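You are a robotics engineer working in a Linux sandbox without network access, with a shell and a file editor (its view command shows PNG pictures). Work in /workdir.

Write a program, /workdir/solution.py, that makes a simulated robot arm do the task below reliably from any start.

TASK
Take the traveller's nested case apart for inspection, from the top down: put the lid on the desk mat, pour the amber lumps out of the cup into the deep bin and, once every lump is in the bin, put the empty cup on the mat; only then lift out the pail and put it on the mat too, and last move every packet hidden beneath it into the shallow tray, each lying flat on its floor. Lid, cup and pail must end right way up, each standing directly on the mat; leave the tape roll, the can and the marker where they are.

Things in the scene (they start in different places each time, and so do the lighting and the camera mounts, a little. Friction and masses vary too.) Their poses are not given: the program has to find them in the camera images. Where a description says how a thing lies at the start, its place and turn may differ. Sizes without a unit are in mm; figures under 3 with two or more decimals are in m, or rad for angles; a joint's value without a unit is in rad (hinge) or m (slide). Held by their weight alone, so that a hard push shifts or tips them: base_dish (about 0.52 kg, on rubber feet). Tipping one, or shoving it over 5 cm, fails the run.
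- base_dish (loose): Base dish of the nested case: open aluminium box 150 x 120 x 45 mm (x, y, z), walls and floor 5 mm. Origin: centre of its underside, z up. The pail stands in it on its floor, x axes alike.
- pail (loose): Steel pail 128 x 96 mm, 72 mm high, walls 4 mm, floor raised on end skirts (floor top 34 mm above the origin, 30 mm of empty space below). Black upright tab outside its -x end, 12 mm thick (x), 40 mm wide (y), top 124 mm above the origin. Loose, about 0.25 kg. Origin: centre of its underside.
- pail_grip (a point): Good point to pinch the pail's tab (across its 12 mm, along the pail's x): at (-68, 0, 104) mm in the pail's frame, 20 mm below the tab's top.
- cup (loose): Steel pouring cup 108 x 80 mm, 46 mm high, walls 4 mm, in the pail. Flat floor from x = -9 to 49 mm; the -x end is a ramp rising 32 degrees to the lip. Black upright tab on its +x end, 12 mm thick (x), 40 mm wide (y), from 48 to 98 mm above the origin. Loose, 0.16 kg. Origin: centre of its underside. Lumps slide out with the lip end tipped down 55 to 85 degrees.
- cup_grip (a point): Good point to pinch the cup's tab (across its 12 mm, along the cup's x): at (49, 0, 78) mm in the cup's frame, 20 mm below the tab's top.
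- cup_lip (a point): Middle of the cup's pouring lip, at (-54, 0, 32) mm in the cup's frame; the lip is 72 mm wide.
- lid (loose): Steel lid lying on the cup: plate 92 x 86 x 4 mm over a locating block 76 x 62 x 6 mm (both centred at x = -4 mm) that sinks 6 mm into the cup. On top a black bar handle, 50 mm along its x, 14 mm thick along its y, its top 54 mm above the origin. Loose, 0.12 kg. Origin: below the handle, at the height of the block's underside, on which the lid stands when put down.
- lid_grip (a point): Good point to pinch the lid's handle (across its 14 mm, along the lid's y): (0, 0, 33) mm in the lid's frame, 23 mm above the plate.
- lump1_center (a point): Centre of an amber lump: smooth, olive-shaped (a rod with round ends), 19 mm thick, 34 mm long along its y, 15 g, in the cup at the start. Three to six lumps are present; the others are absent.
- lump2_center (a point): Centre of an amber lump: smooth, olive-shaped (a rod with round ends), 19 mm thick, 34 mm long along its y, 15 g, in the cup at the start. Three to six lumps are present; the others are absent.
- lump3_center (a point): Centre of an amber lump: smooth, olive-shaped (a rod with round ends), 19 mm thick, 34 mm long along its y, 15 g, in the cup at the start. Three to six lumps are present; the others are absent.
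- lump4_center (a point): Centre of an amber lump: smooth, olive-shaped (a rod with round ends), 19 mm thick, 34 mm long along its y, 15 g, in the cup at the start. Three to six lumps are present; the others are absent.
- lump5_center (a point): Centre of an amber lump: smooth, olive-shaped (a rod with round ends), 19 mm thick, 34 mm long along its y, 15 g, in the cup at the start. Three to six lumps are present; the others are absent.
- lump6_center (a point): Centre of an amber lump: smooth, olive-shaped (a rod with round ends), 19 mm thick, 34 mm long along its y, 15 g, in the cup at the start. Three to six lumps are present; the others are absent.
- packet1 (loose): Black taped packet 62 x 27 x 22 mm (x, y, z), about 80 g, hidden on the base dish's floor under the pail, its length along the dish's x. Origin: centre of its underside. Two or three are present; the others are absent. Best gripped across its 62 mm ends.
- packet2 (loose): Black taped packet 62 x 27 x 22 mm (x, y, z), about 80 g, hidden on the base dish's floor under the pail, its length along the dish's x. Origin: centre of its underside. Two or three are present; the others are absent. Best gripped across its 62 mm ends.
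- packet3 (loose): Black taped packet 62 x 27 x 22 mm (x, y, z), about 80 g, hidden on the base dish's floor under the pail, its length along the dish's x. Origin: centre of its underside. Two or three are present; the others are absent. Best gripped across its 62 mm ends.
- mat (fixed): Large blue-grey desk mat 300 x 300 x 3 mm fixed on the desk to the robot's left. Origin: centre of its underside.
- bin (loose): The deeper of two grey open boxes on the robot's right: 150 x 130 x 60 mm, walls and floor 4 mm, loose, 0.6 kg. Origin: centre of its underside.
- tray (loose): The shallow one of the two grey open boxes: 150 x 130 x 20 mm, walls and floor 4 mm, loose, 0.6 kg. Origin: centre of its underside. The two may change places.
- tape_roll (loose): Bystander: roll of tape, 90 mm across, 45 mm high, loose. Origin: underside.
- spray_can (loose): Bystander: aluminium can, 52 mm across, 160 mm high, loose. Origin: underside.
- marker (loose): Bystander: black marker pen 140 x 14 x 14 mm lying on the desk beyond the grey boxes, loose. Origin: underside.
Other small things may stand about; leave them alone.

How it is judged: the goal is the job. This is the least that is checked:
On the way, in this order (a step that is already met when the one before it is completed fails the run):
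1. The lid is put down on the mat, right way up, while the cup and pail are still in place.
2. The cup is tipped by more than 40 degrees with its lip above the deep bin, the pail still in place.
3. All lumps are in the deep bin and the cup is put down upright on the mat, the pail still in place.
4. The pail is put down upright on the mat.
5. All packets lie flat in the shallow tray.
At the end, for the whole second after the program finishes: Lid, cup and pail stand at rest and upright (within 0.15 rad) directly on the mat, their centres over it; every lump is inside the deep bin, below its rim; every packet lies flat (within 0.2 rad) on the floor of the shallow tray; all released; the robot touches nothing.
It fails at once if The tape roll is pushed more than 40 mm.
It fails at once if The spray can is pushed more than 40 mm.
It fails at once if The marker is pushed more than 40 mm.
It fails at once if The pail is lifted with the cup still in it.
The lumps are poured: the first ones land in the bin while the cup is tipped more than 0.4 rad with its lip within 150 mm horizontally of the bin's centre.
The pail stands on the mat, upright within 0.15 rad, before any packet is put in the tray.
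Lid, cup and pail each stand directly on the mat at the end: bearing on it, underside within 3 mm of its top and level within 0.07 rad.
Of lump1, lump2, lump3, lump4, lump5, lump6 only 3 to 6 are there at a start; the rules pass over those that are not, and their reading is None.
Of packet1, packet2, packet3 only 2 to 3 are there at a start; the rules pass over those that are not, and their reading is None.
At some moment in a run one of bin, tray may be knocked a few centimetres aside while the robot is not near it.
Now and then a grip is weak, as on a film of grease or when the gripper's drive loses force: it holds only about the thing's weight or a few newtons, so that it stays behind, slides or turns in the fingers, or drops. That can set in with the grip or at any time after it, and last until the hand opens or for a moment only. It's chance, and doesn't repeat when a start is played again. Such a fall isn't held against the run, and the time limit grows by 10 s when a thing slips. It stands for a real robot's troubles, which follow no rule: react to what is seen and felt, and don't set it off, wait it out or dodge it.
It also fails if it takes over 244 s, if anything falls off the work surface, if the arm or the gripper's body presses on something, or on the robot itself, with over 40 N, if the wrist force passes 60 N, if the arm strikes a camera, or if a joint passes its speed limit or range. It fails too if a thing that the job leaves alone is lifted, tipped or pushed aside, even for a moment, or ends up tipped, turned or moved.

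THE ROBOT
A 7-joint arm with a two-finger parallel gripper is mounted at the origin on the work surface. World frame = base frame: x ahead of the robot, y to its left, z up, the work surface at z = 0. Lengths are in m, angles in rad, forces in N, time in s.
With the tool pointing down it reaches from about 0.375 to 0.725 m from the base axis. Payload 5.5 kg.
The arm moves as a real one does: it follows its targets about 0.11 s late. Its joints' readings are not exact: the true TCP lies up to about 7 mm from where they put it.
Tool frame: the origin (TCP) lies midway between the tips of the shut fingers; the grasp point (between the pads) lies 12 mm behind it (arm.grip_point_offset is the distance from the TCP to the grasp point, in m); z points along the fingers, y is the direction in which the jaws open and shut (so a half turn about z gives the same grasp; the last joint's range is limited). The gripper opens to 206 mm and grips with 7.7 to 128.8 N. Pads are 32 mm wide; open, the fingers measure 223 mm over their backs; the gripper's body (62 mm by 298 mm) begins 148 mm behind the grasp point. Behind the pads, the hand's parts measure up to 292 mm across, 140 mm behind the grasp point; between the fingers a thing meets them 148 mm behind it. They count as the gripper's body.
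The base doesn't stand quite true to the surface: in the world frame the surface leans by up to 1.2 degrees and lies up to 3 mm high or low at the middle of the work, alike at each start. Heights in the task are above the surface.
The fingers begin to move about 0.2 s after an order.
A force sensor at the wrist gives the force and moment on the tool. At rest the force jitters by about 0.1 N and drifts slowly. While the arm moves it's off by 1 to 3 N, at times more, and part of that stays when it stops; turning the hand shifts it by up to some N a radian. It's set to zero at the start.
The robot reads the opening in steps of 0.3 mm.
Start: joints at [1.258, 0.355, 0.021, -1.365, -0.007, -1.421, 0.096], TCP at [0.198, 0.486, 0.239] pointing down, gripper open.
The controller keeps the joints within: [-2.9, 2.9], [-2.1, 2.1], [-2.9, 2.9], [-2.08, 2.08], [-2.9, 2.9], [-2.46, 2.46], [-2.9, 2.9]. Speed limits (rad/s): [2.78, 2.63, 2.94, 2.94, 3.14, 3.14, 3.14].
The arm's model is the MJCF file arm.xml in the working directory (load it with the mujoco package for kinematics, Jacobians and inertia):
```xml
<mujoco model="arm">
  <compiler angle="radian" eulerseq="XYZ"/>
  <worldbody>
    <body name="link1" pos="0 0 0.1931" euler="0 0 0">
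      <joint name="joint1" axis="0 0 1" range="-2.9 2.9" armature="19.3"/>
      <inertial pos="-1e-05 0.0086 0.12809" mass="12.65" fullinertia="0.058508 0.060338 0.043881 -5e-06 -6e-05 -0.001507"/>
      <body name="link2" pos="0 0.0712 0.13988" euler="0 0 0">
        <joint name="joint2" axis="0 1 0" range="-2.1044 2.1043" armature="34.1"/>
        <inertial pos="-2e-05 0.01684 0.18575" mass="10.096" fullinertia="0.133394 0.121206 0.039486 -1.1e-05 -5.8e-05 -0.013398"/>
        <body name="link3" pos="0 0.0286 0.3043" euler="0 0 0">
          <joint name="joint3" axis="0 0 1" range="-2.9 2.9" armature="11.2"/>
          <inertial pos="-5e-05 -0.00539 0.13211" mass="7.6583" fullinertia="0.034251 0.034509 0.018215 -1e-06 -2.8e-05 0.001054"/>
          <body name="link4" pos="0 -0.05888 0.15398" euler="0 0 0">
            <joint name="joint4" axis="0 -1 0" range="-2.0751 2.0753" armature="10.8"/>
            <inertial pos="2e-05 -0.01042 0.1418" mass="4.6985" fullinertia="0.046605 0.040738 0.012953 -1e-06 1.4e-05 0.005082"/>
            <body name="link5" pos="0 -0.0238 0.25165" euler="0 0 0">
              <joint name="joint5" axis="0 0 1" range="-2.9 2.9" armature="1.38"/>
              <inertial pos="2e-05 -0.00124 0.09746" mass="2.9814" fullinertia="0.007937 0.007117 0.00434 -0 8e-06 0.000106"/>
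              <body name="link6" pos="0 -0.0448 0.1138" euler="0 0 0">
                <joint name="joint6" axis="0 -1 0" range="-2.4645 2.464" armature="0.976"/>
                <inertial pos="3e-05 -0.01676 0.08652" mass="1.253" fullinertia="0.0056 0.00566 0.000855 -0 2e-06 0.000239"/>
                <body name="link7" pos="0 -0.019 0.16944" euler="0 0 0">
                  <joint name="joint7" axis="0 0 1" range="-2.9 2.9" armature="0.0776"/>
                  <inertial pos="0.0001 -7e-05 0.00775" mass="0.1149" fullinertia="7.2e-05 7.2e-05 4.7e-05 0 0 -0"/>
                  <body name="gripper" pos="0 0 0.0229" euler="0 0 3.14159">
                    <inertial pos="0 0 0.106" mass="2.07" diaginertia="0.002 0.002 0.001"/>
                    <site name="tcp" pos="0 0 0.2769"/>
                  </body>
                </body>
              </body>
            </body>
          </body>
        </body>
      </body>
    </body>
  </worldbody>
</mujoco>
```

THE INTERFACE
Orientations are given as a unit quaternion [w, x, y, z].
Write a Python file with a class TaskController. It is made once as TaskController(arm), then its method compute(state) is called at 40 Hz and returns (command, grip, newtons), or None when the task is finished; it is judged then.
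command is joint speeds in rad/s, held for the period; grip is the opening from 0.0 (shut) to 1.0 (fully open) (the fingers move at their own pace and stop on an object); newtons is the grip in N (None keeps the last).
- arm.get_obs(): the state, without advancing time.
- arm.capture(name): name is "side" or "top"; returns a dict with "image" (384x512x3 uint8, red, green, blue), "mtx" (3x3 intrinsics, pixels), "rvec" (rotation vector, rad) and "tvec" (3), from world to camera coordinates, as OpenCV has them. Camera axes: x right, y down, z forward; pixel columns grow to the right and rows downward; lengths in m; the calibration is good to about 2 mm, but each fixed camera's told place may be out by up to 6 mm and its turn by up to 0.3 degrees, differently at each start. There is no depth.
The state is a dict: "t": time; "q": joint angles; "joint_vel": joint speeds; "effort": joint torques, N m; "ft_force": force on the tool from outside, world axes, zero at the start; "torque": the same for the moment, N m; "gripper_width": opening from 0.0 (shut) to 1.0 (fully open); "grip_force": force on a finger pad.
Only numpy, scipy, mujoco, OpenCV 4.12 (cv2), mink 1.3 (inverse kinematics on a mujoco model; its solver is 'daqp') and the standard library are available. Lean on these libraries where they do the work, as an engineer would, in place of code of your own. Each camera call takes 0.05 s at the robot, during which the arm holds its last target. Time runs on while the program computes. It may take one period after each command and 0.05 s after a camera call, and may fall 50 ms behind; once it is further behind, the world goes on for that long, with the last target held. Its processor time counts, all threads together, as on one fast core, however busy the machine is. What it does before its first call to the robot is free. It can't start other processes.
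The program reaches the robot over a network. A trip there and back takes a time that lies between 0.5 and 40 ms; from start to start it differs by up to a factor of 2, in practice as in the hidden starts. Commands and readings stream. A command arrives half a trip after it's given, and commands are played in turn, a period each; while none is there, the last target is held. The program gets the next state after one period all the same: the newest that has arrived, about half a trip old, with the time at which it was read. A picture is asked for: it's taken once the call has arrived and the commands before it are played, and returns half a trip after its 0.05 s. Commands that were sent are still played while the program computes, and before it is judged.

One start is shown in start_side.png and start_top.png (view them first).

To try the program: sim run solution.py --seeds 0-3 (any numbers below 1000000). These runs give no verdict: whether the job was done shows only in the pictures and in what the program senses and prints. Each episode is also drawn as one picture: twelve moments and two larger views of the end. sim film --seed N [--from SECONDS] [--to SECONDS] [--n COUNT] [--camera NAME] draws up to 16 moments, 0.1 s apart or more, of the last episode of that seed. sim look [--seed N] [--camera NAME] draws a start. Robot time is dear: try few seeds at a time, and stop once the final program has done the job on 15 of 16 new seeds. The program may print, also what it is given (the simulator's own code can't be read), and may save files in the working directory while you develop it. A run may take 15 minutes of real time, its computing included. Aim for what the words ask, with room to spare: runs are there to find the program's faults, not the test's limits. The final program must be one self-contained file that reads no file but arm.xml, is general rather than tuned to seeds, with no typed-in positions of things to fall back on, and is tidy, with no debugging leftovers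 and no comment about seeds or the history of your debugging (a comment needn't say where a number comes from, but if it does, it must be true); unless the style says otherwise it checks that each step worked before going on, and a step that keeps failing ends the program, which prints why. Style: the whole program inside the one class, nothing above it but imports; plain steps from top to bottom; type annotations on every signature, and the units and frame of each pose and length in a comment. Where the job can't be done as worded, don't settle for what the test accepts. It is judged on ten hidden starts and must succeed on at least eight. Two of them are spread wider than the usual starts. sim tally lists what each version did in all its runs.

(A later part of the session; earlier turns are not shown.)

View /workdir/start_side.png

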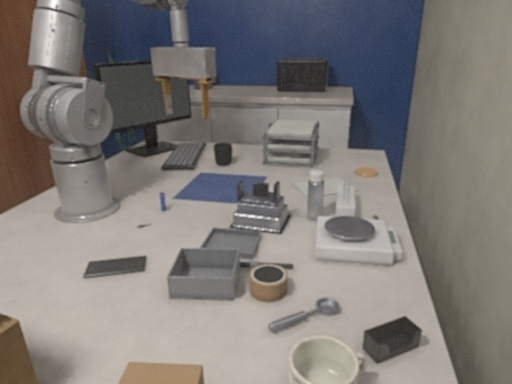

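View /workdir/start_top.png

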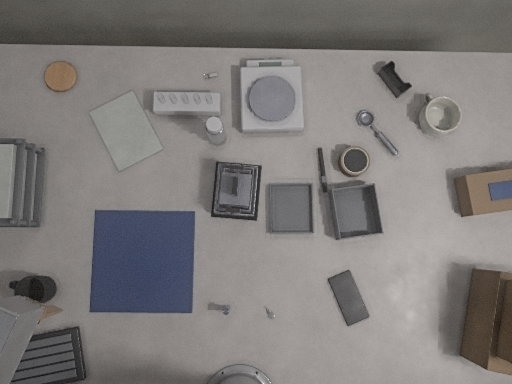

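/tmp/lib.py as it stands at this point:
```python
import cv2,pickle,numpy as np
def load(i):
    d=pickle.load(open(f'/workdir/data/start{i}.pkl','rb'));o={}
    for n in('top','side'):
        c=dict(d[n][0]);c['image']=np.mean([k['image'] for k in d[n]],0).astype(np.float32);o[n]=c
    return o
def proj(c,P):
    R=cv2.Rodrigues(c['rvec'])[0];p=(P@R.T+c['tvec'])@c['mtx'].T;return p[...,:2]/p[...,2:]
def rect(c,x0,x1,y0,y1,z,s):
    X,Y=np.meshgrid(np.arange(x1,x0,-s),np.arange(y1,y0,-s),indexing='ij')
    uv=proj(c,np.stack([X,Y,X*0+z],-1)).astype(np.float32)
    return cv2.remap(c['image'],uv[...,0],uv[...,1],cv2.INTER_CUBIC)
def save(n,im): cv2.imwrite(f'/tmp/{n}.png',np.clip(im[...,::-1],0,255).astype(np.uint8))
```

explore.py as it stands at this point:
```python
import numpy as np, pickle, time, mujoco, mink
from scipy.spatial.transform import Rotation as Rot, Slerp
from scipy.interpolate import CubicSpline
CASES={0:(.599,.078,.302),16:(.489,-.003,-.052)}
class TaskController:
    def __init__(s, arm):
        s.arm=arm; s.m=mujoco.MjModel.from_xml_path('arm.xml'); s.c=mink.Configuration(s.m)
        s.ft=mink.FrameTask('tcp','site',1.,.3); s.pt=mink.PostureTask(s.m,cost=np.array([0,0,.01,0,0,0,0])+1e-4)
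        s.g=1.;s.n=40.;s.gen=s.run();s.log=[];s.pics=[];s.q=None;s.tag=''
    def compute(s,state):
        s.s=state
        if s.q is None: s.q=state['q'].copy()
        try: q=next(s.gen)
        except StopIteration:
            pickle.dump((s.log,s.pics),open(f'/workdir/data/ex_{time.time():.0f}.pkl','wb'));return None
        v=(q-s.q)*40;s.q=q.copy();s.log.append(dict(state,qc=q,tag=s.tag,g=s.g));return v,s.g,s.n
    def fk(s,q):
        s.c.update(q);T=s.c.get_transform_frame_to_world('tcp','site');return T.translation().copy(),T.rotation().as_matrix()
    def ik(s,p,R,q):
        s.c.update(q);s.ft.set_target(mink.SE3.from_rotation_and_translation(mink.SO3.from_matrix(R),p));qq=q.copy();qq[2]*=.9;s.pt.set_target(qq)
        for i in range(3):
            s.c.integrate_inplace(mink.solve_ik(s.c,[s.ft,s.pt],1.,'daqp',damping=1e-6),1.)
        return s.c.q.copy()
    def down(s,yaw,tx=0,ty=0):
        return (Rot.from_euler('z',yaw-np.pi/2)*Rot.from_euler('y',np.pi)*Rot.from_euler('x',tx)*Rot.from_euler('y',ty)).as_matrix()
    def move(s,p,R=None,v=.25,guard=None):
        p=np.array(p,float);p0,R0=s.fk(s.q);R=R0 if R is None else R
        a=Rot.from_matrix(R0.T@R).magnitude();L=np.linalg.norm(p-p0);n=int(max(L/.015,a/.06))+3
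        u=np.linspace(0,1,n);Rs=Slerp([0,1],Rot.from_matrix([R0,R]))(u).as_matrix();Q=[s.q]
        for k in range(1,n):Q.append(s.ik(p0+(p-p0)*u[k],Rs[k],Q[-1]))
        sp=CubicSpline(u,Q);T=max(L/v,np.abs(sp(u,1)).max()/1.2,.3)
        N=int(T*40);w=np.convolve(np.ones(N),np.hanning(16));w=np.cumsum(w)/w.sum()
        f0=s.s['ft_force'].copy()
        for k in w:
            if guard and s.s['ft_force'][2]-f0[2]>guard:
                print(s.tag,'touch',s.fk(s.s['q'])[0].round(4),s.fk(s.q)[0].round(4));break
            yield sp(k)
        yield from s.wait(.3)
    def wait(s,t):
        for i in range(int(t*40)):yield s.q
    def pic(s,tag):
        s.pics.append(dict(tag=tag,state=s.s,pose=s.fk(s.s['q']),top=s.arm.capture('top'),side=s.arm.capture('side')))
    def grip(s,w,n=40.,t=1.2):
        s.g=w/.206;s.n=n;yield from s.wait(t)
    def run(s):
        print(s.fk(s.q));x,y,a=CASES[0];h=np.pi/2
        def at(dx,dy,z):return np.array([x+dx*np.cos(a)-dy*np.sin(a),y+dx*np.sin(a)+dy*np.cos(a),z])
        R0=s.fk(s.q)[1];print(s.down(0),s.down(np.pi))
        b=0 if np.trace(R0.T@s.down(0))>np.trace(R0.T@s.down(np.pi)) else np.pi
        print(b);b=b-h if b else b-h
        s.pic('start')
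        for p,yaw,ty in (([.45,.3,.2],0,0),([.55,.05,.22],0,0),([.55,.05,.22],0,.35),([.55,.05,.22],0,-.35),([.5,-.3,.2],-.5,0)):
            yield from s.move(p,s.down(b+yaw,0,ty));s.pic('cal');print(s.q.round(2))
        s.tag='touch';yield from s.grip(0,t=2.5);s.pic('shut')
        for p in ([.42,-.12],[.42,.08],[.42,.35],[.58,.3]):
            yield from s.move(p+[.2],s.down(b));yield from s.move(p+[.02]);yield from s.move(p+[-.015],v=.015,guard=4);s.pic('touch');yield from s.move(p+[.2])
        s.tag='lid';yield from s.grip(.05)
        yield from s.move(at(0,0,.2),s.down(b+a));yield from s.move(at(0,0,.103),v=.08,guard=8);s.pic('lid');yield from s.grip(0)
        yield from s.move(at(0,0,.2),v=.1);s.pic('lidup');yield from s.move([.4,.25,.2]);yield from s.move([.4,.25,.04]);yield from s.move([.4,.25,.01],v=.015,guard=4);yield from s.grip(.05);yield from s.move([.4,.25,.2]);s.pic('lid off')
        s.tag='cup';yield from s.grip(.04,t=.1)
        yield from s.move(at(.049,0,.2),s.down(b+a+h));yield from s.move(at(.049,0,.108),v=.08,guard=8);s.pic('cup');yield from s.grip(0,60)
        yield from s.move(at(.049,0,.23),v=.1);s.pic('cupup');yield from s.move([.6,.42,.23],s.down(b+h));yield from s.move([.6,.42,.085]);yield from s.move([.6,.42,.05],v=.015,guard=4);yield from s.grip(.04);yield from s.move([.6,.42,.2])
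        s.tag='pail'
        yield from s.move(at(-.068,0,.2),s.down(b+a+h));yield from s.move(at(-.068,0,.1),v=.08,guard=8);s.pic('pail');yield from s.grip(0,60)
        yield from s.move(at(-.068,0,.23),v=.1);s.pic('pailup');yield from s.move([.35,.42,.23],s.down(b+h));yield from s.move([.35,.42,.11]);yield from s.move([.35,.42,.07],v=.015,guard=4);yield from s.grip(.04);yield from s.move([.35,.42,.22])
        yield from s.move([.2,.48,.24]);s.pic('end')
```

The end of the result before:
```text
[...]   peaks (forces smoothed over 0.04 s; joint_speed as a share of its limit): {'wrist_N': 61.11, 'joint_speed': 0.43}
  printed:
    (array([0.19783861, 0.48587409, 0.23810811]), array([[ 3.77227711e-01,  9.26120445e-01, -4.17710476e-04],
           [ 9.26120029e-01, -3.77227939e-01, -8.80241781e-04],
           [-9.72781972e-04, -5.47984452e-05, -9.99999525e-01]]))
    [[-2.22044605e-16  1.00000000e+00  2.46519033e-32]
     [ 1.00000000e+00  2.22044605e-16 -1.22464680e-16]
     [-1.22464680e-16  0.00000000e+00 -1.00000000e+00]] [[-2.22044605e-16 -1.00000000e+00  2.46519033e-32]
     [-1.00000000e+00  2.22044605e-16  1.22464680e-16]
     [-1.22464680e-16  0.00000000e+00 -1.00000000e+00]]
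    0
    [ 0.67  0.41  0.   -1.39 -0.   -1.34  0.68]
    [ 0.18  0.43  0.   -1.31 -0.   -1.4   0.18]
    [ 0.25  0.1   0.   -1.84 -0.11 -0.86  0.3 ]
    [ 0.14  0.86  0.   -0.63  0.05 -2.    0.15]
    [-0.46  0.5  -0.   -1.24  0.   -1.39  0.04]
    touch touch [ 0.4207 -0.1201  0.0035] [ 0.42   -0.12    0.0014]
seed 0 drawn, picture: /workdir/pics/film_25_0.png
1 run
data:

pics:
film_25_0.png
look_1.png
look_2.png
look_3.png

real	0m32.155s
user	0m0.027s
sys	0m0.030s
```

```bash
cd /workdir; python - <<'E'
s=open('explore.py').read()
s=s.replace("s.fk(s.q)[0].round(4));break","s.fk(s.q)[0].round(4))\n                pp,RR=s.fk(s.q);yield s.ik(pp+[0,0,.0015],RR,s.q);break")
s=s.replace("yield from s.move(p+[.02]);yield from s.move(p+[-.015],v=.015,guard=4)","yield from s.move(p+[.012]);yield from s.move(p+[-.015],v=.005,guard=3)")
s=s.replace("v=.015,guard=4","v=.008,guard=3").replace("v=.08,guard=8","v=.08").replace("[.4,.25,.04]","[.4,.25,.036]")
s=s.replace("side=s.arm.capture('side')))","side=s.arm.capture('side')));pickle.dump((s.log,s.pics),open('/workdir/data/ex.pkl','wb'))").replace(",60)",",30)").replace("n=40.,t","n=30.,t")
open('explore.py','w').write(s)
E
time sim run explore.py --seeds 0 | tail -22
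```

```text
  peaks (forces smoothed over 0.04 s; joint_speed as a share of its limit): {'wrist_N': 66.06, 'joint_speed': 0.43}
  printed:
    (array([0.19783861, 0.48587409, 0.23810811]), array([[ 3.77227711e-01,  9.26120445e-01, -4.17710476e-04],
           [ 9.26120029e-01, -3.77227939e-01, -8.80241781e-04],
           [-9.72781972e-04, -5.47984452e-05, -9.99999525e-01]]))
    [[-2.22044605e-16  1.00000000e+00  2.46519033e-32]
     [ 1.00000000e+00  2.22044605e-16 -1.22464680e-16]
     [-1.22464680e-16  0.00000000e+00 -1.00000000e+00]] [[-2.22044605e-16 -1.00000000e+00  2.46519033e-32]
     [-1.00000000e+00  2.22044605e-16  1.22464680e-16]
     [-1.22464680e-16  0.00000000e+00 -1.00000000e+00]]
    0
    [ 0.67  0.41  0.   -1.39 -0.   -1.34  0.68]
    [ 0.18  0.43  0.   -1.31 -0.   -1.4   0.18]
    [ 0.25  0.1   0.   -1.84 -0.11 -0.86  0.3 ]
    [ 0.14  0.86  0.   -0.63  0.05 -2.    0.15]
    [-0.46  0.5  -0.   -1.24  0.   -1.39  0.04]
    touch touch [ 0.4206 -0.1201  0.0036] [ 0.42   -0.12    0.0027]
    touch touch [0.4206 0.0802 0.0018] [0.42   0.08   0.0009]
    touch touch [0.4206 0.3503 0.0032] [0.42   0.35   0.0022]
    touch touch [0.5806 0.3005 0.0063] [0.58   0.3    0.0052]
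seed 0 drawn, picture: /workdir/pics/film_26_0.png
1 run

real	1m3.825s
user	0m0.040s
sys	0m0.015s
```

```bash
cd /tmp; python -c "import matplotlib" ; cat > v.py <<'E'
from lib import *
log,pics=pickle.load(open('/workdir/data/ex.pkl','rb'))
print([(p['tag'],round(p['state']['t'],1)) for p in pics])
F=np.array([l['ft_force'] for l in log]);t=np.array([l['t'] for l in log])
k=np.argmax(F[:,2]>5);print(np.c_[t,F][k-6:k+14].round(2))
for p in pics: print(p['tag'],p['state']['ft_force'].round(2),p['state']['torque'].round(3),round(p['state']['gripper_width']*206,1),p['state']['grip_force'])
print((log[-1]['q']-log[-1]['qc']).round(4))
o=[]
for p in pics[:8]:
  r=[]
  for n in('top','side'):
    u=proj(p[n],p['pose'][0]);im=cv2.getRectSubPix(p[n]['image'],(120,120),(u[0],u[1]-20));im=cv2.resize(im,None,fx=4,fy=4,interpolation=cv2.INTER_CUBIC)
    w=p['state']['gripper_width']*.103
    for s in(-1,1):
      v=(proj(p[n],p['pose'][0]+p['pose'][1][:,1]*w*s)-u+[60,80])*4;cv2.circle(im,tuple(v.astype(int)),2,(255,0,0),-1)
    r.append(im)
  o.append(np.hstack(r))
save('a',np.vstack([np.hstack(o[k*2:k*2+2]) for k in range(4)]))
E
python v.py
```

View /tmp/a.png

View /workdir/pics/film_26_0.png

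```text
[('start', 0.0), ('cal', 2.1), ('cal', 4.0), ('cal', 5.2), ('cal', 7.6), ('cal', 9.8), ('shut', 12.4), ('touch', 17.8), ('touch', 25.0), ('touch', 32.3), ('touch', 38.5)]
[[17.37  5.2  -5.33 -0.16]
 [17.39  5.38 -5.47 -0.07]
 [17.42  5.12 -5.39 -0.33]
 [17.44  5.09 -5.58 -0.3 ]
 [17.47  5.15 -5.72 -0.22]
 [17.49  4.95 -5.52  1.42]
 [17.52  3.73 -4.59  9.83]
 [17.54  2.87 -3.38 19.73]
 [17.57  3.04 -0.67 24.  ]
 [17.59  3.65  1.13 24.07]
 [17.62  3.75  1.32 23.95]
 [17.64  3.78  1.29 24.05]
 [17.67  3.69  1.24 24.14]
 [17.69  3.76  1.35 23.95]
 [17.72  3.6   1.57 23.97]
 [17.74  3.63  1.32 24.1 ]
 [17.77  3.62  1.31 24.04]
 [17.79  3.67  1.36 23.97]
 [17.82  3.6   1.31 24.1 ]
 [17.84  3.69  1.43 24.02]]
start [0. 0. 0.] [-0.001 -0.001 -0.002] 206.0 0.0
cal [ 5.25 -4.96 -0.5 ] [-0.185 -0.164 -0.059] 206.0 0.0
cal [ 5.03 -4.9  -0.14] [-0.168 -0.164 -0.06 ] 206.0 0.0
cal [ 5.02 -5.3   2.39] [-0.135  0.598 -0.121] 206.0 0.0
cal [ 4.9  -4.71 -2.26] [-0.18  -0.957  0.009] 206.0 0.0
cal [ 5.   -8.51 -0.03] [-0.303 -0.173 -0.096] 206.0 0.0
shut [ 4.68 -8.5  -0.22] [-0.299 -0.163 -0.09 ] 0.5 0.0
touch [ 3.69  1.43 24.02] [ 1.793 -0.044 -0.003] 0.5 12.294455222072429
touch [ 1.36 -3.52 27.  ] [ 0.159  0.592 -0.051] 0.5 13.435120648950942
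touch [ 4.14 -5.42 10.21] [-0.336  0.135 -0.065] 0.5 5.024523584070266
touch [ 4.07 -5.65  8.86] [-0.267  0.181 -0.063] 0.5 4.413733338005841
[ 0.0001  0.0009  0.0001  0.0001  0.      0.0021 -0.0002]
Traceback (most recent call last):
  File "<string>", line 1, in <module>
    import matplotlib
ModuleNotFoundError: No module named 'matplotlib'
```

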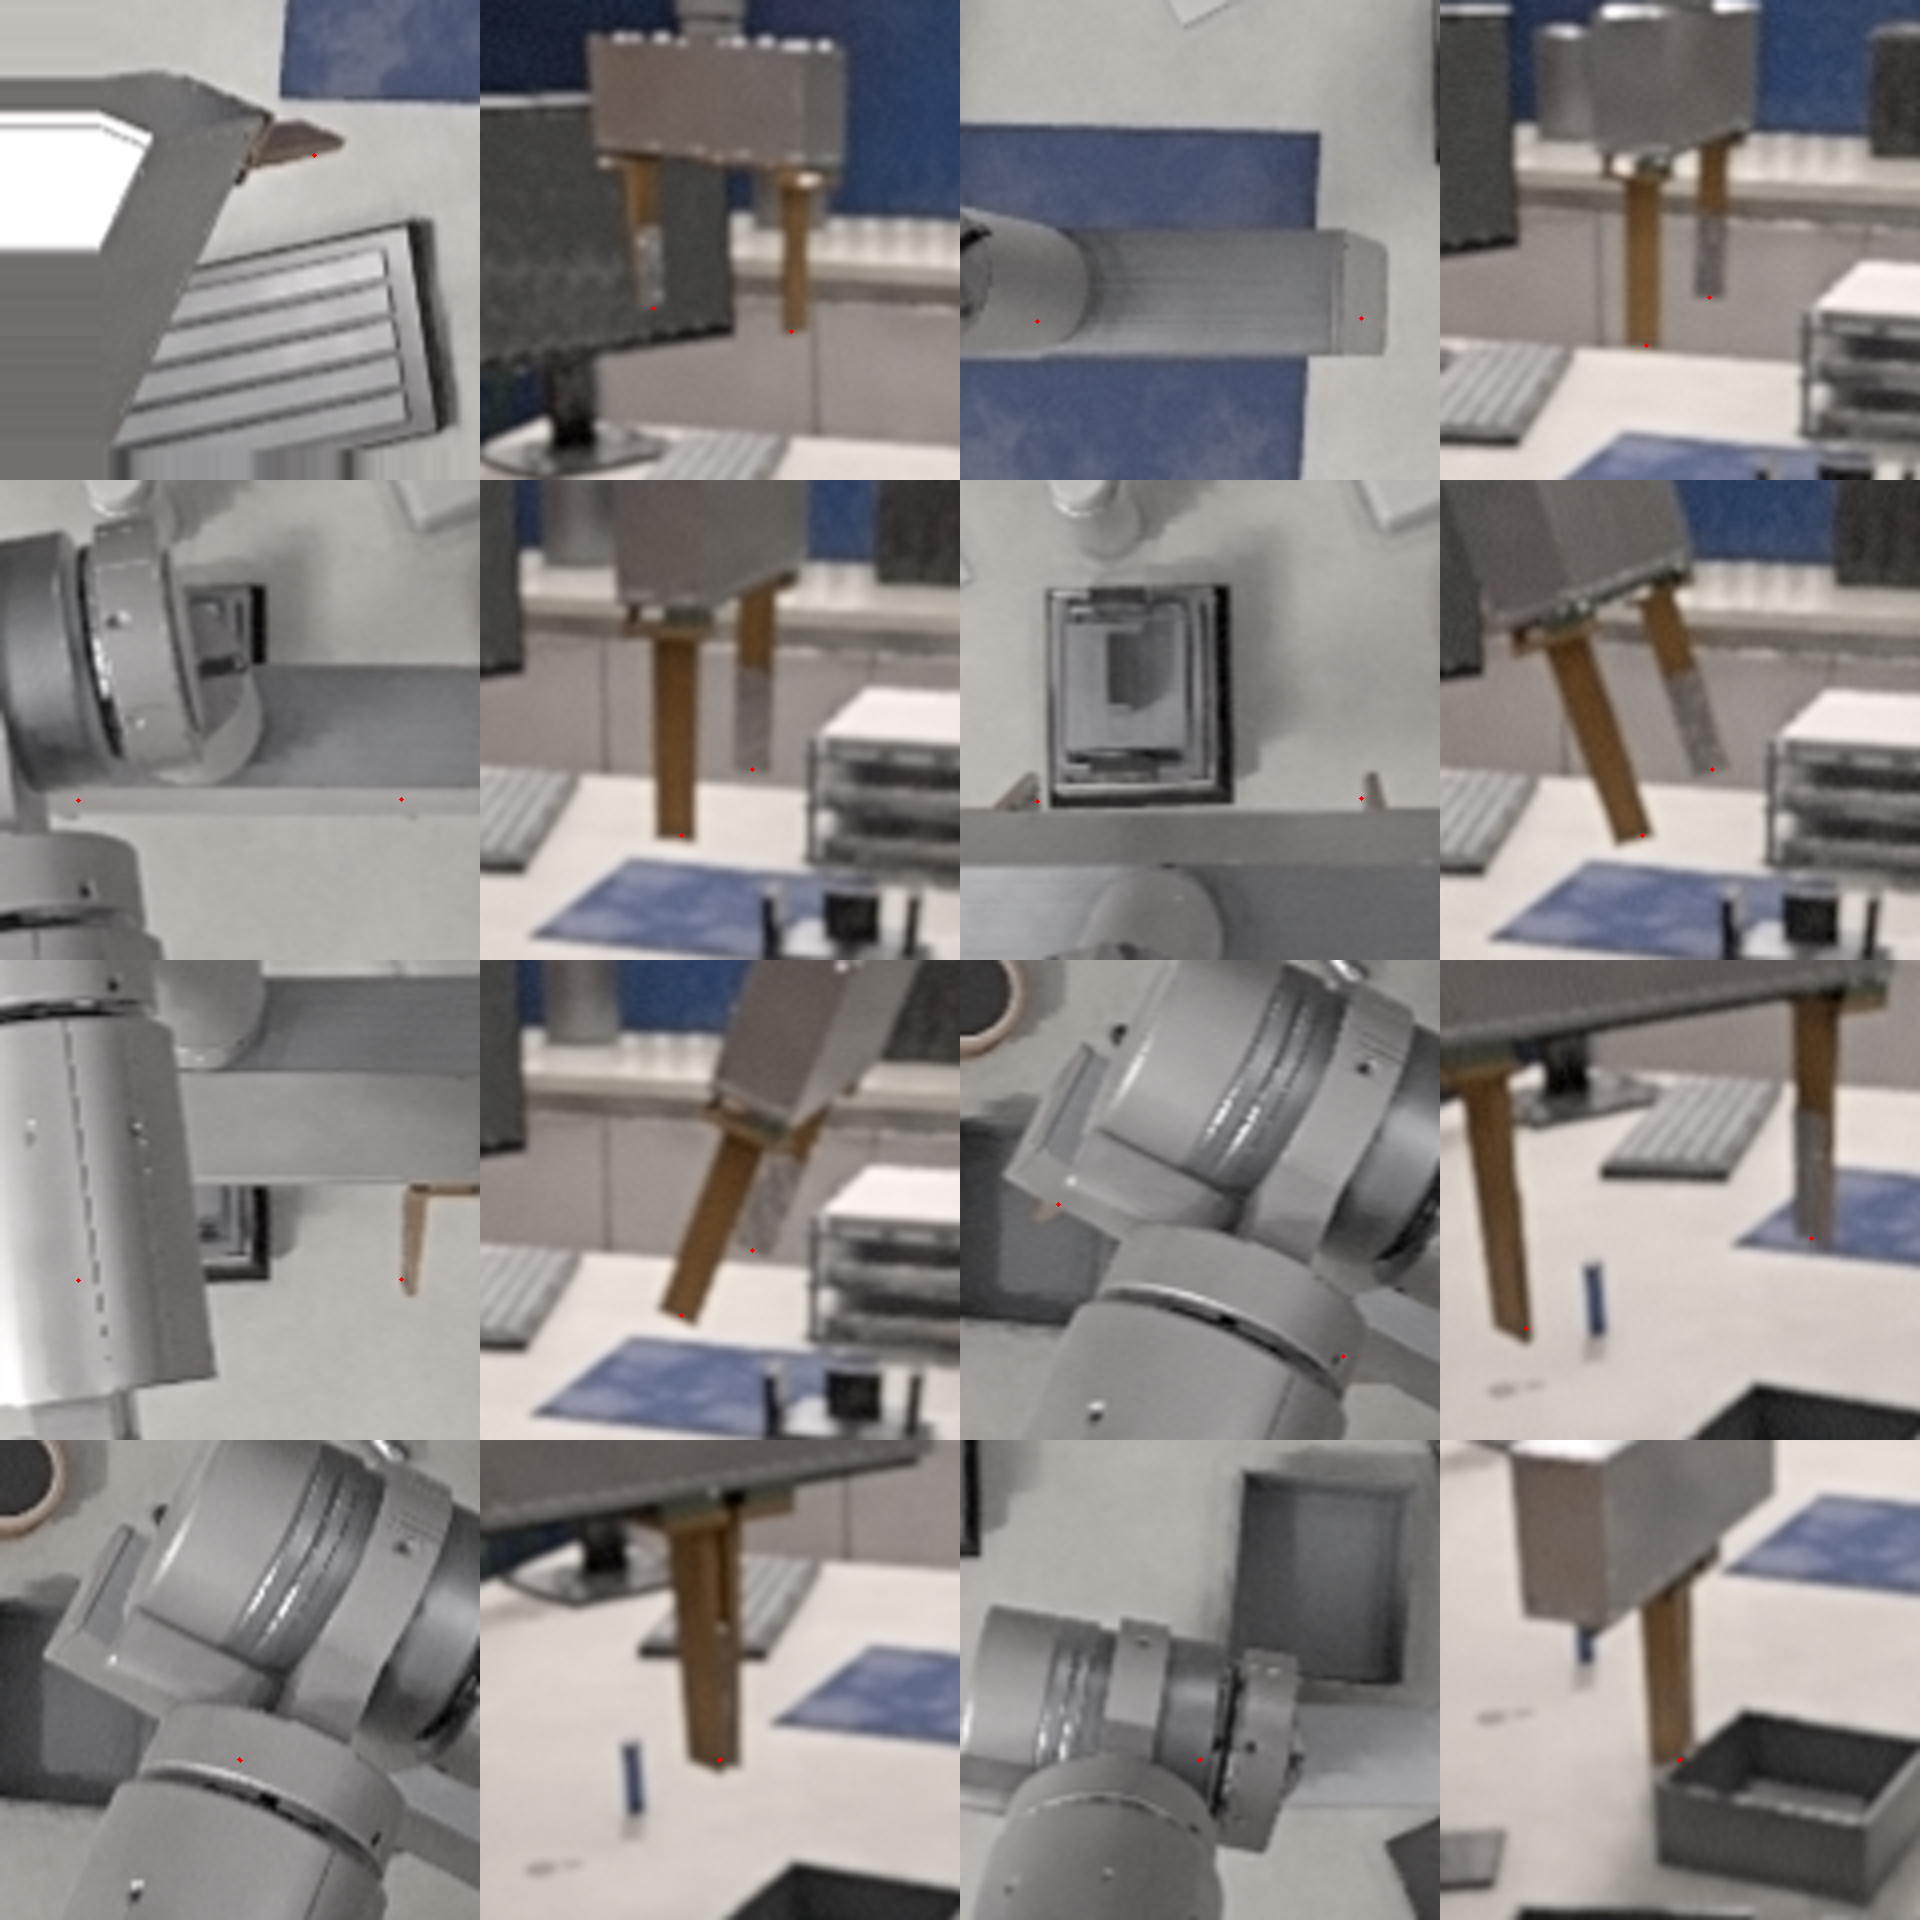

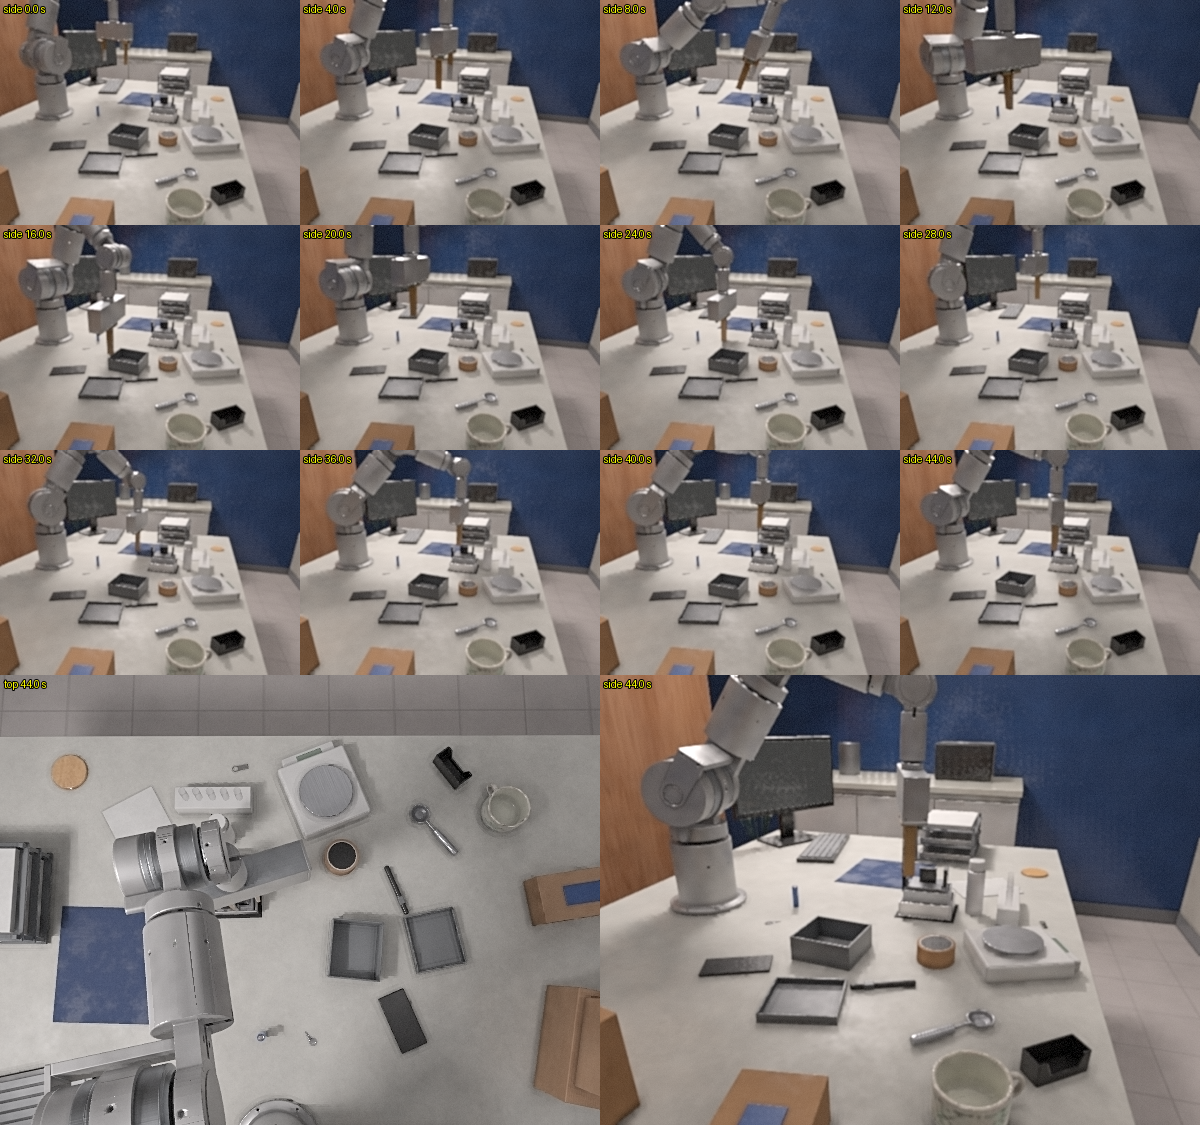

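```bash
cd /workdir; cat > /tmp/v.py <<'E'
import sys;sys.path[:0]=['/tmp','/workdir']
from lib import *
from explore import TaskController as T
c=T(None)
log,pics=pickle.load(open('/workdir/data/ex.pkl','rb'))
F=np.array([l['ft_force'] for l in log]);t=np.array([l['t'] for l in log])
k=np.argmax(F[:,2]>5)
np.set_printoptions(suppress=True,linewidth=150)
for i in list(range(k-75,k-8,4))+list(range(k-8,k+30)):
  l=log[i];print(round(l['t'],3),(c.fk(l['q'])[0]*1e3).round(2),(c.fk(l['qc'])[0]*1e3).round(2),l['ft_force'].round(1),((l['q']-l['qc'])*1e3).round(1))
for i in range(0,400,5):
  l=log[i];print(round(l['t'],3),((c.fk(l['q'])[0]-c.fk(l['qc'])[0])*1e3).round(1),l['ft_force'].round(1),round(l['gripper_width']*206))
for i in range(400,500,5): print(round(log[i]['t'],2),log[i]['g'],round(log[i]['gripper_width']*206))
E
python /tmp/v.py
```

```text
15.642 [ 421.24 -120.21   12.23] [ 420.   -120.     11.83] [ 5.3 -5.3 -0.2] [-0.   0.3 -0.   2.2  0.1 -0.5 -0.1]
15.742 [ 421.33 -120.23   12.22] [ 420.   -120.     11.43] [ 5.4 -5.2 -0.1] [-0.  -0.4 -0.   2.5  0.1 -1.3 -0.1]
15.842 [ 421.7  -120.28   12.2 ] [ 420.   -120.     10.94] [ 5.3 -5.1 -0.1] [-0.  -1.2 -0.   2.9  0.1 -1.8 -0. ]
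15.942 [ 421.71 -120.3    12.01] [ 420.   -120.     10.44] [ 5.1 -4.8 -0.1] [-0.  -2.1 -0.   2.6  0.1 -1.9 -0.1]
16.042 [ 421.4  -120.27   11.71] [ 420.   -120.      9.94] [ 5.2 -5.1 -0.1] [-0.  -3.  -0.1  1.9  0.1 -1.9 -0. ]
16.142 [ 421.45 -120.22   11.5 ] [ 420.   -120.      9.44] [ 5.1 -4.8 -0. ] [ 0.  -3.9 -0.   1.5  0.1 -1.9 -0.1]
16.242 [ 421.74 -120.3    11.38] [ 420.   -120.      8.94] [ 5.1 -5.   0.1] [ 0.  -4.8 -0.   1.5  0.  -1.9 -0.1]
16.342 [ 422.   -120.35   11.2 ] [ 420.   -120.      8.44] [ 5.  -5.2  0.4] [-0.  -5.5 -0.1  1.6  0.1 -1.9 -0. ]
16.442 [ 421.68 -120.28   10.32] [ 420.   -120.      7.94] [ 4.9 -5.2 -0. ] [-0.  -4.6 -0.   1.5  0.1 -1.9 -0.1]
16.542 [ 421.16 -120.22    9.14] [ 420.   -120.      7.44] [ 5.3 -4.9 -0.2] [-0.  -3.1 -0.   1.4  0.1 -1.9 -0.1]
16.642 [ 420.77 -120.14    8.17] [ 420.   -120.      6.94] [ 5.  -4.7 -0.1] [-0.  -2.1 -0.   1.4  0.1 -1.9 -0.1]
16.742 [ 420.66 -120.11    7.52] [ 420.   -120.      6.44] [ 5.1 -4.8 -0.1] [-0.  -1.7 -0.1  1.4  0.1 -1.9 -0. ]
16.842 [ 420.67 -120.12    7.01] [ 420.   -120.      5.94] [ 5.4 -4.9 -0.2] [ 0.  -1.7 -0.1  1.4  0.1 -1.9 -0.1]
16.942 [ 420.68 -120.11    6.5 ] [ 420.   -120.      5.44] [ 5.2 -5.3 -0.2] [-0.  -1.7 -0.   1.4  0.1 -1.9 -0. ]
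17.042 [ 420.65 -120.1     5.97] [ 420.   -120.      4.94] [ 5.1 -5.4  0.3] [-0.  -1.6 -0.   1.4  0.1 -1.9 -0.1]
17.142 [ 420.64 -120.1     5.47] [ 420.   -120.      4.44] [ 5.3 -4.9  0.3] [ 0.  -1.6 -0.1  1.4  0.1 -1.9 -0.1]
17.242 [ 420.61 -120.11    4.94] [ 420.   -120.      3.94] [ 5.2 -5.2  0.1] [-0.  -1.6 -0.   1.4  0.1 -1.9 -0. ]
17.317 [ 420.63 -120.11    4.57] [ 420.   -120.      3.56] [ 5.2 -5.2 -0.1] [-0.  -1.6 -0.   1.4  0.1 -1.9 -0. ]
17.342 [ 420.66 -120.08    4.45] [ 420.   -120.      3.44] [ 5.2 -5.3 -0.2] [ 0.  -1.6 -0.   1.4  0.1 -1.9 -0. ]
17.367 [ 420.61 -120.11    4.32] [ 420.   -120.      3.31] [ 5.2 -5.3 -0.2] [-0.  -1.6 -0.   1.4  0.1 -1.9 -0. ]
17.392 [ 420.64 -120.12    4.19] [ 420.   -120.      3.19] [ 5.4 -5.5 -0.1] [-0.  -1.5 -0.1  1.4  0.1 -1.9 -0. ]
17.417 [ 420.63 -120.13    4.07] [ 420.   -120.      3.06] [ 5.1 -5.4 -0.3] [-0.  -1.5 -0.1  1.4  0.1 -1.9 -0.1]
17.442 [ 420.62 -120.09    3.94] [ 420.   -120.      2.94] [ 5.1 -5.6 -0.3] [ 0.  -1.5 -0.   1.4  0.1 -1.9 -0. ]
17.467 [ 420.66 -120.09    3.83] [ 420.   -120.      2.81] [ 5.2 -5.7 -0.2] [-0.  -1.6 -0.   1.4  0.1 -1.9 -0. ]
17.492 [ 420.64 -120.08    3.69] [ 420.   -120.      2.69] [ 5.  -5.5  1.4] [ 0.  -1.5 -0.   1.4  0.1 -1.9 -0.1]
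17.517 [ 420.64 -120.09    3.59] [ 420.   -120.      4.19] [ 3.7 -4.6  9.8] [ 0.   1.3 -0.  -0.1  0.1  2.4 -0. ]
17.542 [ 420.63 -120.13    3.54] [ 420.   -120.      4.19] [ 2.9 -3.4 19.7] [-0.   1.5 -0.1 -0.1  0.1  2.5 -0. ]
17.567 [ 420.6  -120.13    3.51] [ 420.   -120.      4.19] [ 3.  -0.7 24. ] [-0.   1.6 -0.1 -0.   0.1  2.5 -0.1]
17.592 [ 420.63 -120.17    3.53] [ 420.   -120.      4.19] [ 3.7  1.1 24.1] [ 0.   1.5 -0.2 -0.   0.1  2.5 -0.1]
17.617 [ 420.62 -120.16    3.51] [ 420.   -120.      4.19] [ 3.8  1.3 24. ] [ 0.   1.6 -0.2 -0.   0.1  2.5 -0.1]
17.642 [ 420.63 -120.15    3.52] [ 420.   -120.      4.19] [ 3.8  1.3 24.1] [ 0.   1.5 -0.2 -0.   0.1  2.5 -0.1]
17.667 [ 420.63 -120.14    3.53] [ 420.   -120.      4.19] [ 3.7  1.2 24.1] [ 0.   1.5 -0.2 -0.   0.1  2.5 -0.1]
17.692 [ 420.62 -120.2     3.52] [ 420.   -120.      4.19] [ 3.8  1.4 23.9] [-0.   1.6 -0.2  0.   0.1  2.5 -0.1]
17.717 [ 420.65 -120.15    3.52] [ 420.   -120.      4.19] [ 3.6  1.6 24. ] [ 0.   1.5 -0.2  0.   0.1  2.5 -0.1]
17.742 [ 420.63 -120.15    3.52] [ 420.   -120.      4.19] [ 3.6  1.3 24.1] [ 0.   1.6 -0.2  0.   0.1  2.5 -0.1]
17.767 [ 420.63 -120.16    3.53] [ 420.   -120.      4.19] [ 3.6  1.3 24. ] [ 0.   1.5 -0.2  0.   0.1  2.5 -0.1]
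17.792 [ 420.64 -120.15    3.53] [ 420.   -120.      4.19] [ 3.7  1.4 24. ] [-0.   1.5 -0.1 -0.   0.1  2.5 -0.1]
17.817 [ 420.64 -120.17    3.54] [ 420.   -120.      4.19] [ 3.6  1.3 24.1] [ 0.   1.5 -0.2  0.   0.1  2.5 -0.1]
17.842 [ 420.6  -120.16    3.52] [ 420.   -120.      4.19] [ 3.7  1.4 24. ] [ 0.   1.5 -0.2 -0.   0.1  2.5 -0.1]
18.017 [ 420.59 -120.15    3.51] [ 420.   -120.      4.22] [ 3.6  1.4 23.9] [ 0.   1.6 -0.2 -0.1  0.1  2.6 -0.1]
18.042 [ 420.63 -120.13    3.51] [ 420.  -120.     4.4] [ 3.7  1.4 24. ] [ 0.   1.9 -0.2 -0.2  0.1  3.1 -0. ]
18.067 [ 420.63 -120.16    3.53] [ 420.   -120.      4.87] [ 3.7  1.5 24.2] [ 0.   2.8 -0.2 -0.6  0.1  4.4 -0.1]
18.092 [ 420.64 -120.16    3.52] [ 420.  -120.     5.8] [ 3.6  1.3 24.1] [ 0.   4.4 -0.2 -1.5  0.1  6.9 -0.1]
18.117 [ 420.62 -120.15    3.52] [ 420.   -120.      7.36] [ 3.8  1.4 24.1] [ 0.   7.2 -0.2 -2.9  0.1 11.1 -0.1]
18.142 [ 420.59 -120.15    3.51] [ 420.   -120.      9.69] [ 3.7  1.3 24.2] [ 0.  11.3 -0.2 -5.2  0.1 17.4 -0.1]
18.167 [ 420.6  -120.14    3.51] [ 420.   -120.     12.85] [ 3.8  1.5 24.1] [ 0.  16.9 -0.2 -8.2  0.1 26.  -0.1]
18.192 [ 420.62 -120.16    3.53] [ 420.   -120.     16.84] [ 3.7  1.3 24. ] [  0.   23.8  -0.2 -12.1   0.1  36.9  -0.1]
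18.217 [ 420.58 -120.14    3.6 ] [ 420.   -120.     21.59] [ 9.7 -2.  10.5] [  0.   31.8  -0.2 -16.9   0.1  49.6  -0. ]
18.242 [ 419.98 -120.07    3.88] [ 420.   -120.     26.97] [ 5.  -6.5 -2.6] [ -0.   40.3  -0.2 -22.5   0.1  62.6  -0.1]
18.267 [ 418.66 -119.84    4.65] [ 420.   -120.     32.82] [ 7.5 -5.3 -2.2] [ -0.   48.4  -0.2 -28.4   0.1  74.1  -0. ]
18.292 [ 416.78 -119.53    6.03] [ 420.   -120.     38.96] [ 5.5 -5.7 -3. ] [ -0.   55.8  -0.2 -34.3   0.1  83.6  -0. ]
18.317 [ 414.86 -119.19    8.29] [ 420.   -120.     45.24] [ 4.5 -4.6 -3.1] [ -0.   61.6  -0.2 -39.7   0.1  90.9  -0. ]
18.342 [ 413.29 -118.93   11.46] [ 420.   -120.     51.56] [ 3.7 -5.1 -2.8] [ -0.   65.8  -0.2 -44.4   0.1  96.6  -0.1]
18.367 [ 412.26 -118.72   15.49] [ 420.   -120.     57.88] [ 4.  -5.1 -1.9] [  0.   68.4  -0.2 -48.2   0.1 100.7  -0.1]
18.392 [ 411.89 -118.65   20.4 ] [ 420.   -120.     64.19] [ 4.2 -4.5 -1.9] [  0.   69.5  -0.2 -51.1   0.1 103.7  -0.1]
0.0 [0. 0. 0.] [0. 0. 0.] 206
0.258 [-2.5  1.9  0.4] [-0.   0.1 -0. ] 206
0.383 [-17.6  13.    2.7] [-2.   1.5  0.5] 206
0.508 [-31.3  24.    4.6] [-2.2  2.4  0.1] 206
0.633 [-32.7  23.9   4.4] [ 0.   1.1 -0.9] 206
0.758 [-30.6  21.8   4.5] [-0.2 -2.1  0.7] 206
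0.883 [-30.2  21.9   4.7] [ 1.5 -1.7 -0.7] 206
1.008 [-30.2  22.1   5.5] [ 3.6 -0.9 -0.9] 206
1.133 [-29.9  22.6   7.9] [ 4.1 -1.   0.1] 206
1.258 [-30.8  21.3   7.5] [ 3.6 -2.4  0. ] 206
1.383 [-32.3  19.9   6. ] [ 5.  -1.8 -0.3] 206
1.508 [-29.7  18.4   5.8] [ 5.7 -3.6 -0.6] 206
1.633 [-15.3   8.1   3.9] [ 6.6 -5.7  0.7] 206
1.758 [-1.6 -1.7  1.6] [ 7.1 -6.4 -1. ] 206
1.883 [ 0.1 -1.7  0.8] [ 5.3 -4.9 -0.6] 206
2.008 [ 0.1 -1.3  0.8] [ 5.5 -5.1 -0.4] 206
2.275 [0.  0.7 0.6] [ 4.9 -4.7 -0.4] 206
2.4 [-4.4 11.8 -0.5] [ 5.  -4.8 -0.4] 206
2.525 [-12.2  34.   -2.6] [ 3.1 -2.  -0.3] 206
2.65 [-13.9  40.5  -4.2] [ 5.1 -3.9 -0.4] 206
2.775 [-12.6  38.8  -4.2] [ 5.7 -4.6 -1.5] 206
2.9 [-10.3  38.3  -4. ] [ 6.  -5.6  0.5] 206
3.025 [-11.9  37.1  -5.5] [ 4.9 -6.2  0.7] 206
3.15 [-12.4  36.8  -4.5] [ 5.4 -4.7 -1.1] 206
3.275 [-11.2  37.2  -2. ] [ 5.4 -5.   0.9] 206
3.4 [-9.8 34.2 -1.5] [ 4.4 -5.5  0.6] 206
3.525 [-3.1 17.5 -0.4] [ 6.3 -6.4 -0.7] 206
3.65 [2.8 1.4 0.6] [ 5.8 -7.4 -0.2] 206
3.775 [ 2.  -0.8  0.5] [ 5.  -5.8 -0.3] 206
3.9 [ 1.4 -0.9  0.5] [ 5.2 -5.2 -0.3] 206
4.175 [ 0.8 -0.9  0.5] [ 5.1 -4.8 -0.2] 206
4.3 [ 0.3 -0.5  0.2] [ 6.3 -5.   0.2] 206
4.425 [ 3.3  2.  -1.9] [ 7.  -4.2 -0.3] 206
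4.55 [ 3.1  1.8 -3.1] [ 7.2 -4.4  0.1] 206
4.675 [-2.6  0.8 -3.4] [ 4.4 -5.6  1.1] 206
4.8 [-5.3  0.4 -3.1] [ 4.2 -5.2  1.5] 206
4.925 [-9.9  0.4 -4.6] [ 2.9 -4.9  1.2] 206
5.05 [-5.   0.9 -1.8] [ 4.7 -5.2  1.6] 206
5.175 [0.8 1.6 1.8] [ 5.2 -5.6  2.8] 206
5.45 [1.9 1.3 1.8] [ 4.8 -5.2  2.3] 206
5.575 [1.9 1.2 1.7] [ 4.7 -4.7  2.7] 206
5.7 [-1.8 -1.4 -0.9] [ 3.5 -5.9  1.3] 206
5.825 [-2.2 -1.6 -0.7] [ 4.4 -5.4  1.6] 206
5.95 [ 2.  -1.4  1.2] [ 6.4 -5.   2.1] 206
6.075 [ 2.5 -1.8  0.7] [ 5.2 -4.5  1.1] 206
6.2 [ 1.9 -2.   0.2] [ 5.2 -5.2  0.9] 206
6.325 [ 1.9 -2.1  0.1] [ 4.7 -5.2  1. ] 206
6.45 [ 2.  -2.1  0.1] [ 5.  -4.8 -0.1] 206
6.575 [ 1.9 -2.2 -0.1] [ 4.7 -5.1 -0.5] 206
6.7 [ 1.8 -2.2 -0.2] [ 5.9 -4.9 -0.5] 206
6.825 [ 1.7 -2.2 -0.3] [ 5.4 -5.2 -1.2] 206
6.95 [ 1.6 -2.1 -0.3] [ 4.5 -5.2 -1.2] 206
7.075 [ 1.6 -2.  -0.4] [ 4.6 -4.9 -1.3] 206
7.2 [ 4.3 -1.7 -1.7] [ 5.3 -4.7 -2.2] 206
7.325 [ 5.9 -1.5 -3.6] [ 6.5 -5.2 -3.1] 206
7.45 [ 1.4 -1.1 -2.9] [ 4.5 -5.  -2.7] 206
7.575 [-0.2 -0.8 -1.1] [ 4.9 -4.7 -2.3] 206
7.85 [-0.1  2.7  0.1] [ 4.9 -4.8 -2.5] 206
7.975 [ 2.3 20.8  2.2] [ 3.7 -3.8 -1.6] 206
8.1 [ 7.3 40.4  2. ] [ 6.4 -1.7 -1.9] 206
8.225 [ 4.3 42.1  2.2] [ 4.1 -4.6 -1.4] 206
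8.35 [ 2.2 40.5  3.2] [ 3.6 -7.2 -1.3] 206
8.475 [ 3.1 40.2  3.8] [ 4.1 -6.5 -1. ] 206
8.6 [ 3.6 40.3  3.6] [ 5.5 -7.3 -2.2] 206
8.725 [ 3.8 40.5  3.5] [ 6.1 -6.5 -0.4] 206
8.85 [ 4.  40.6  3.4] [ 4.1 -6.5 -2.1] 206
8.975 [ 4.3 40.6  3.4] [ 5.1 -8.3  0.3] 206
9.1 [ 4.5 40.6  3.3] [ 4.5 -7.9 -0.8] 206
9.225 [ 4.2 38.3  3.3] [ 4.5 -8.  -1.4] 206
9.35 [ 1.3 22.1  2.7] [ 5.3 -9.5 -0.6] 206
9.475 [-2.4  2.5  1.7] [  4.1 -11.4   0.1] 206
9.6 [-1.5 -1.3  1.3] [ 5.4 -8.4  0.4] 206
9.725 [-0.5 -1.2  1.3] [ 4.9 -8.7 -0.2] 206
10.0 [1.  0.  1.3] [ 4.9 -8.6  0.1] 206
10.125 [0.9 0.1 1.1] [ 5.  -8.2  0.1] 206
10.25 [0.7 0.2 1. ] [ 4.8 -8.6  0.1] 196
10.375 [0.7 0.2 1. ] [ 5.1 -8.6  0.1] 166
10.5 [0.8 0.2 1. ] [ 5.  -8.5  0.2] 134
10.625 [0.8 0.2 1. ] [ 4.9 -8.6  0.1] 102
10.75 [0.8 0.2 1. ] [ 4.8 -8.5  0.1] 70
10.88 0.0 38
11.0 0.0 7
11.12 0.0 1
11.25 0.0 1
11.38 0.0 1
11.5 0.0 1
11.62 0.0 1
11.75 0.0 1
11.88 0.0 1
12.0 0.0 1
12.12 0.0 1
12.25 0.0 1
12.38 0.0 1
12.64 0.0 1
12.77 0.0 1
12.89 0.0 1
13.02 0.0 1
13.14 0.0 1
13.27 0.0 1
13.39 0.0 1
```

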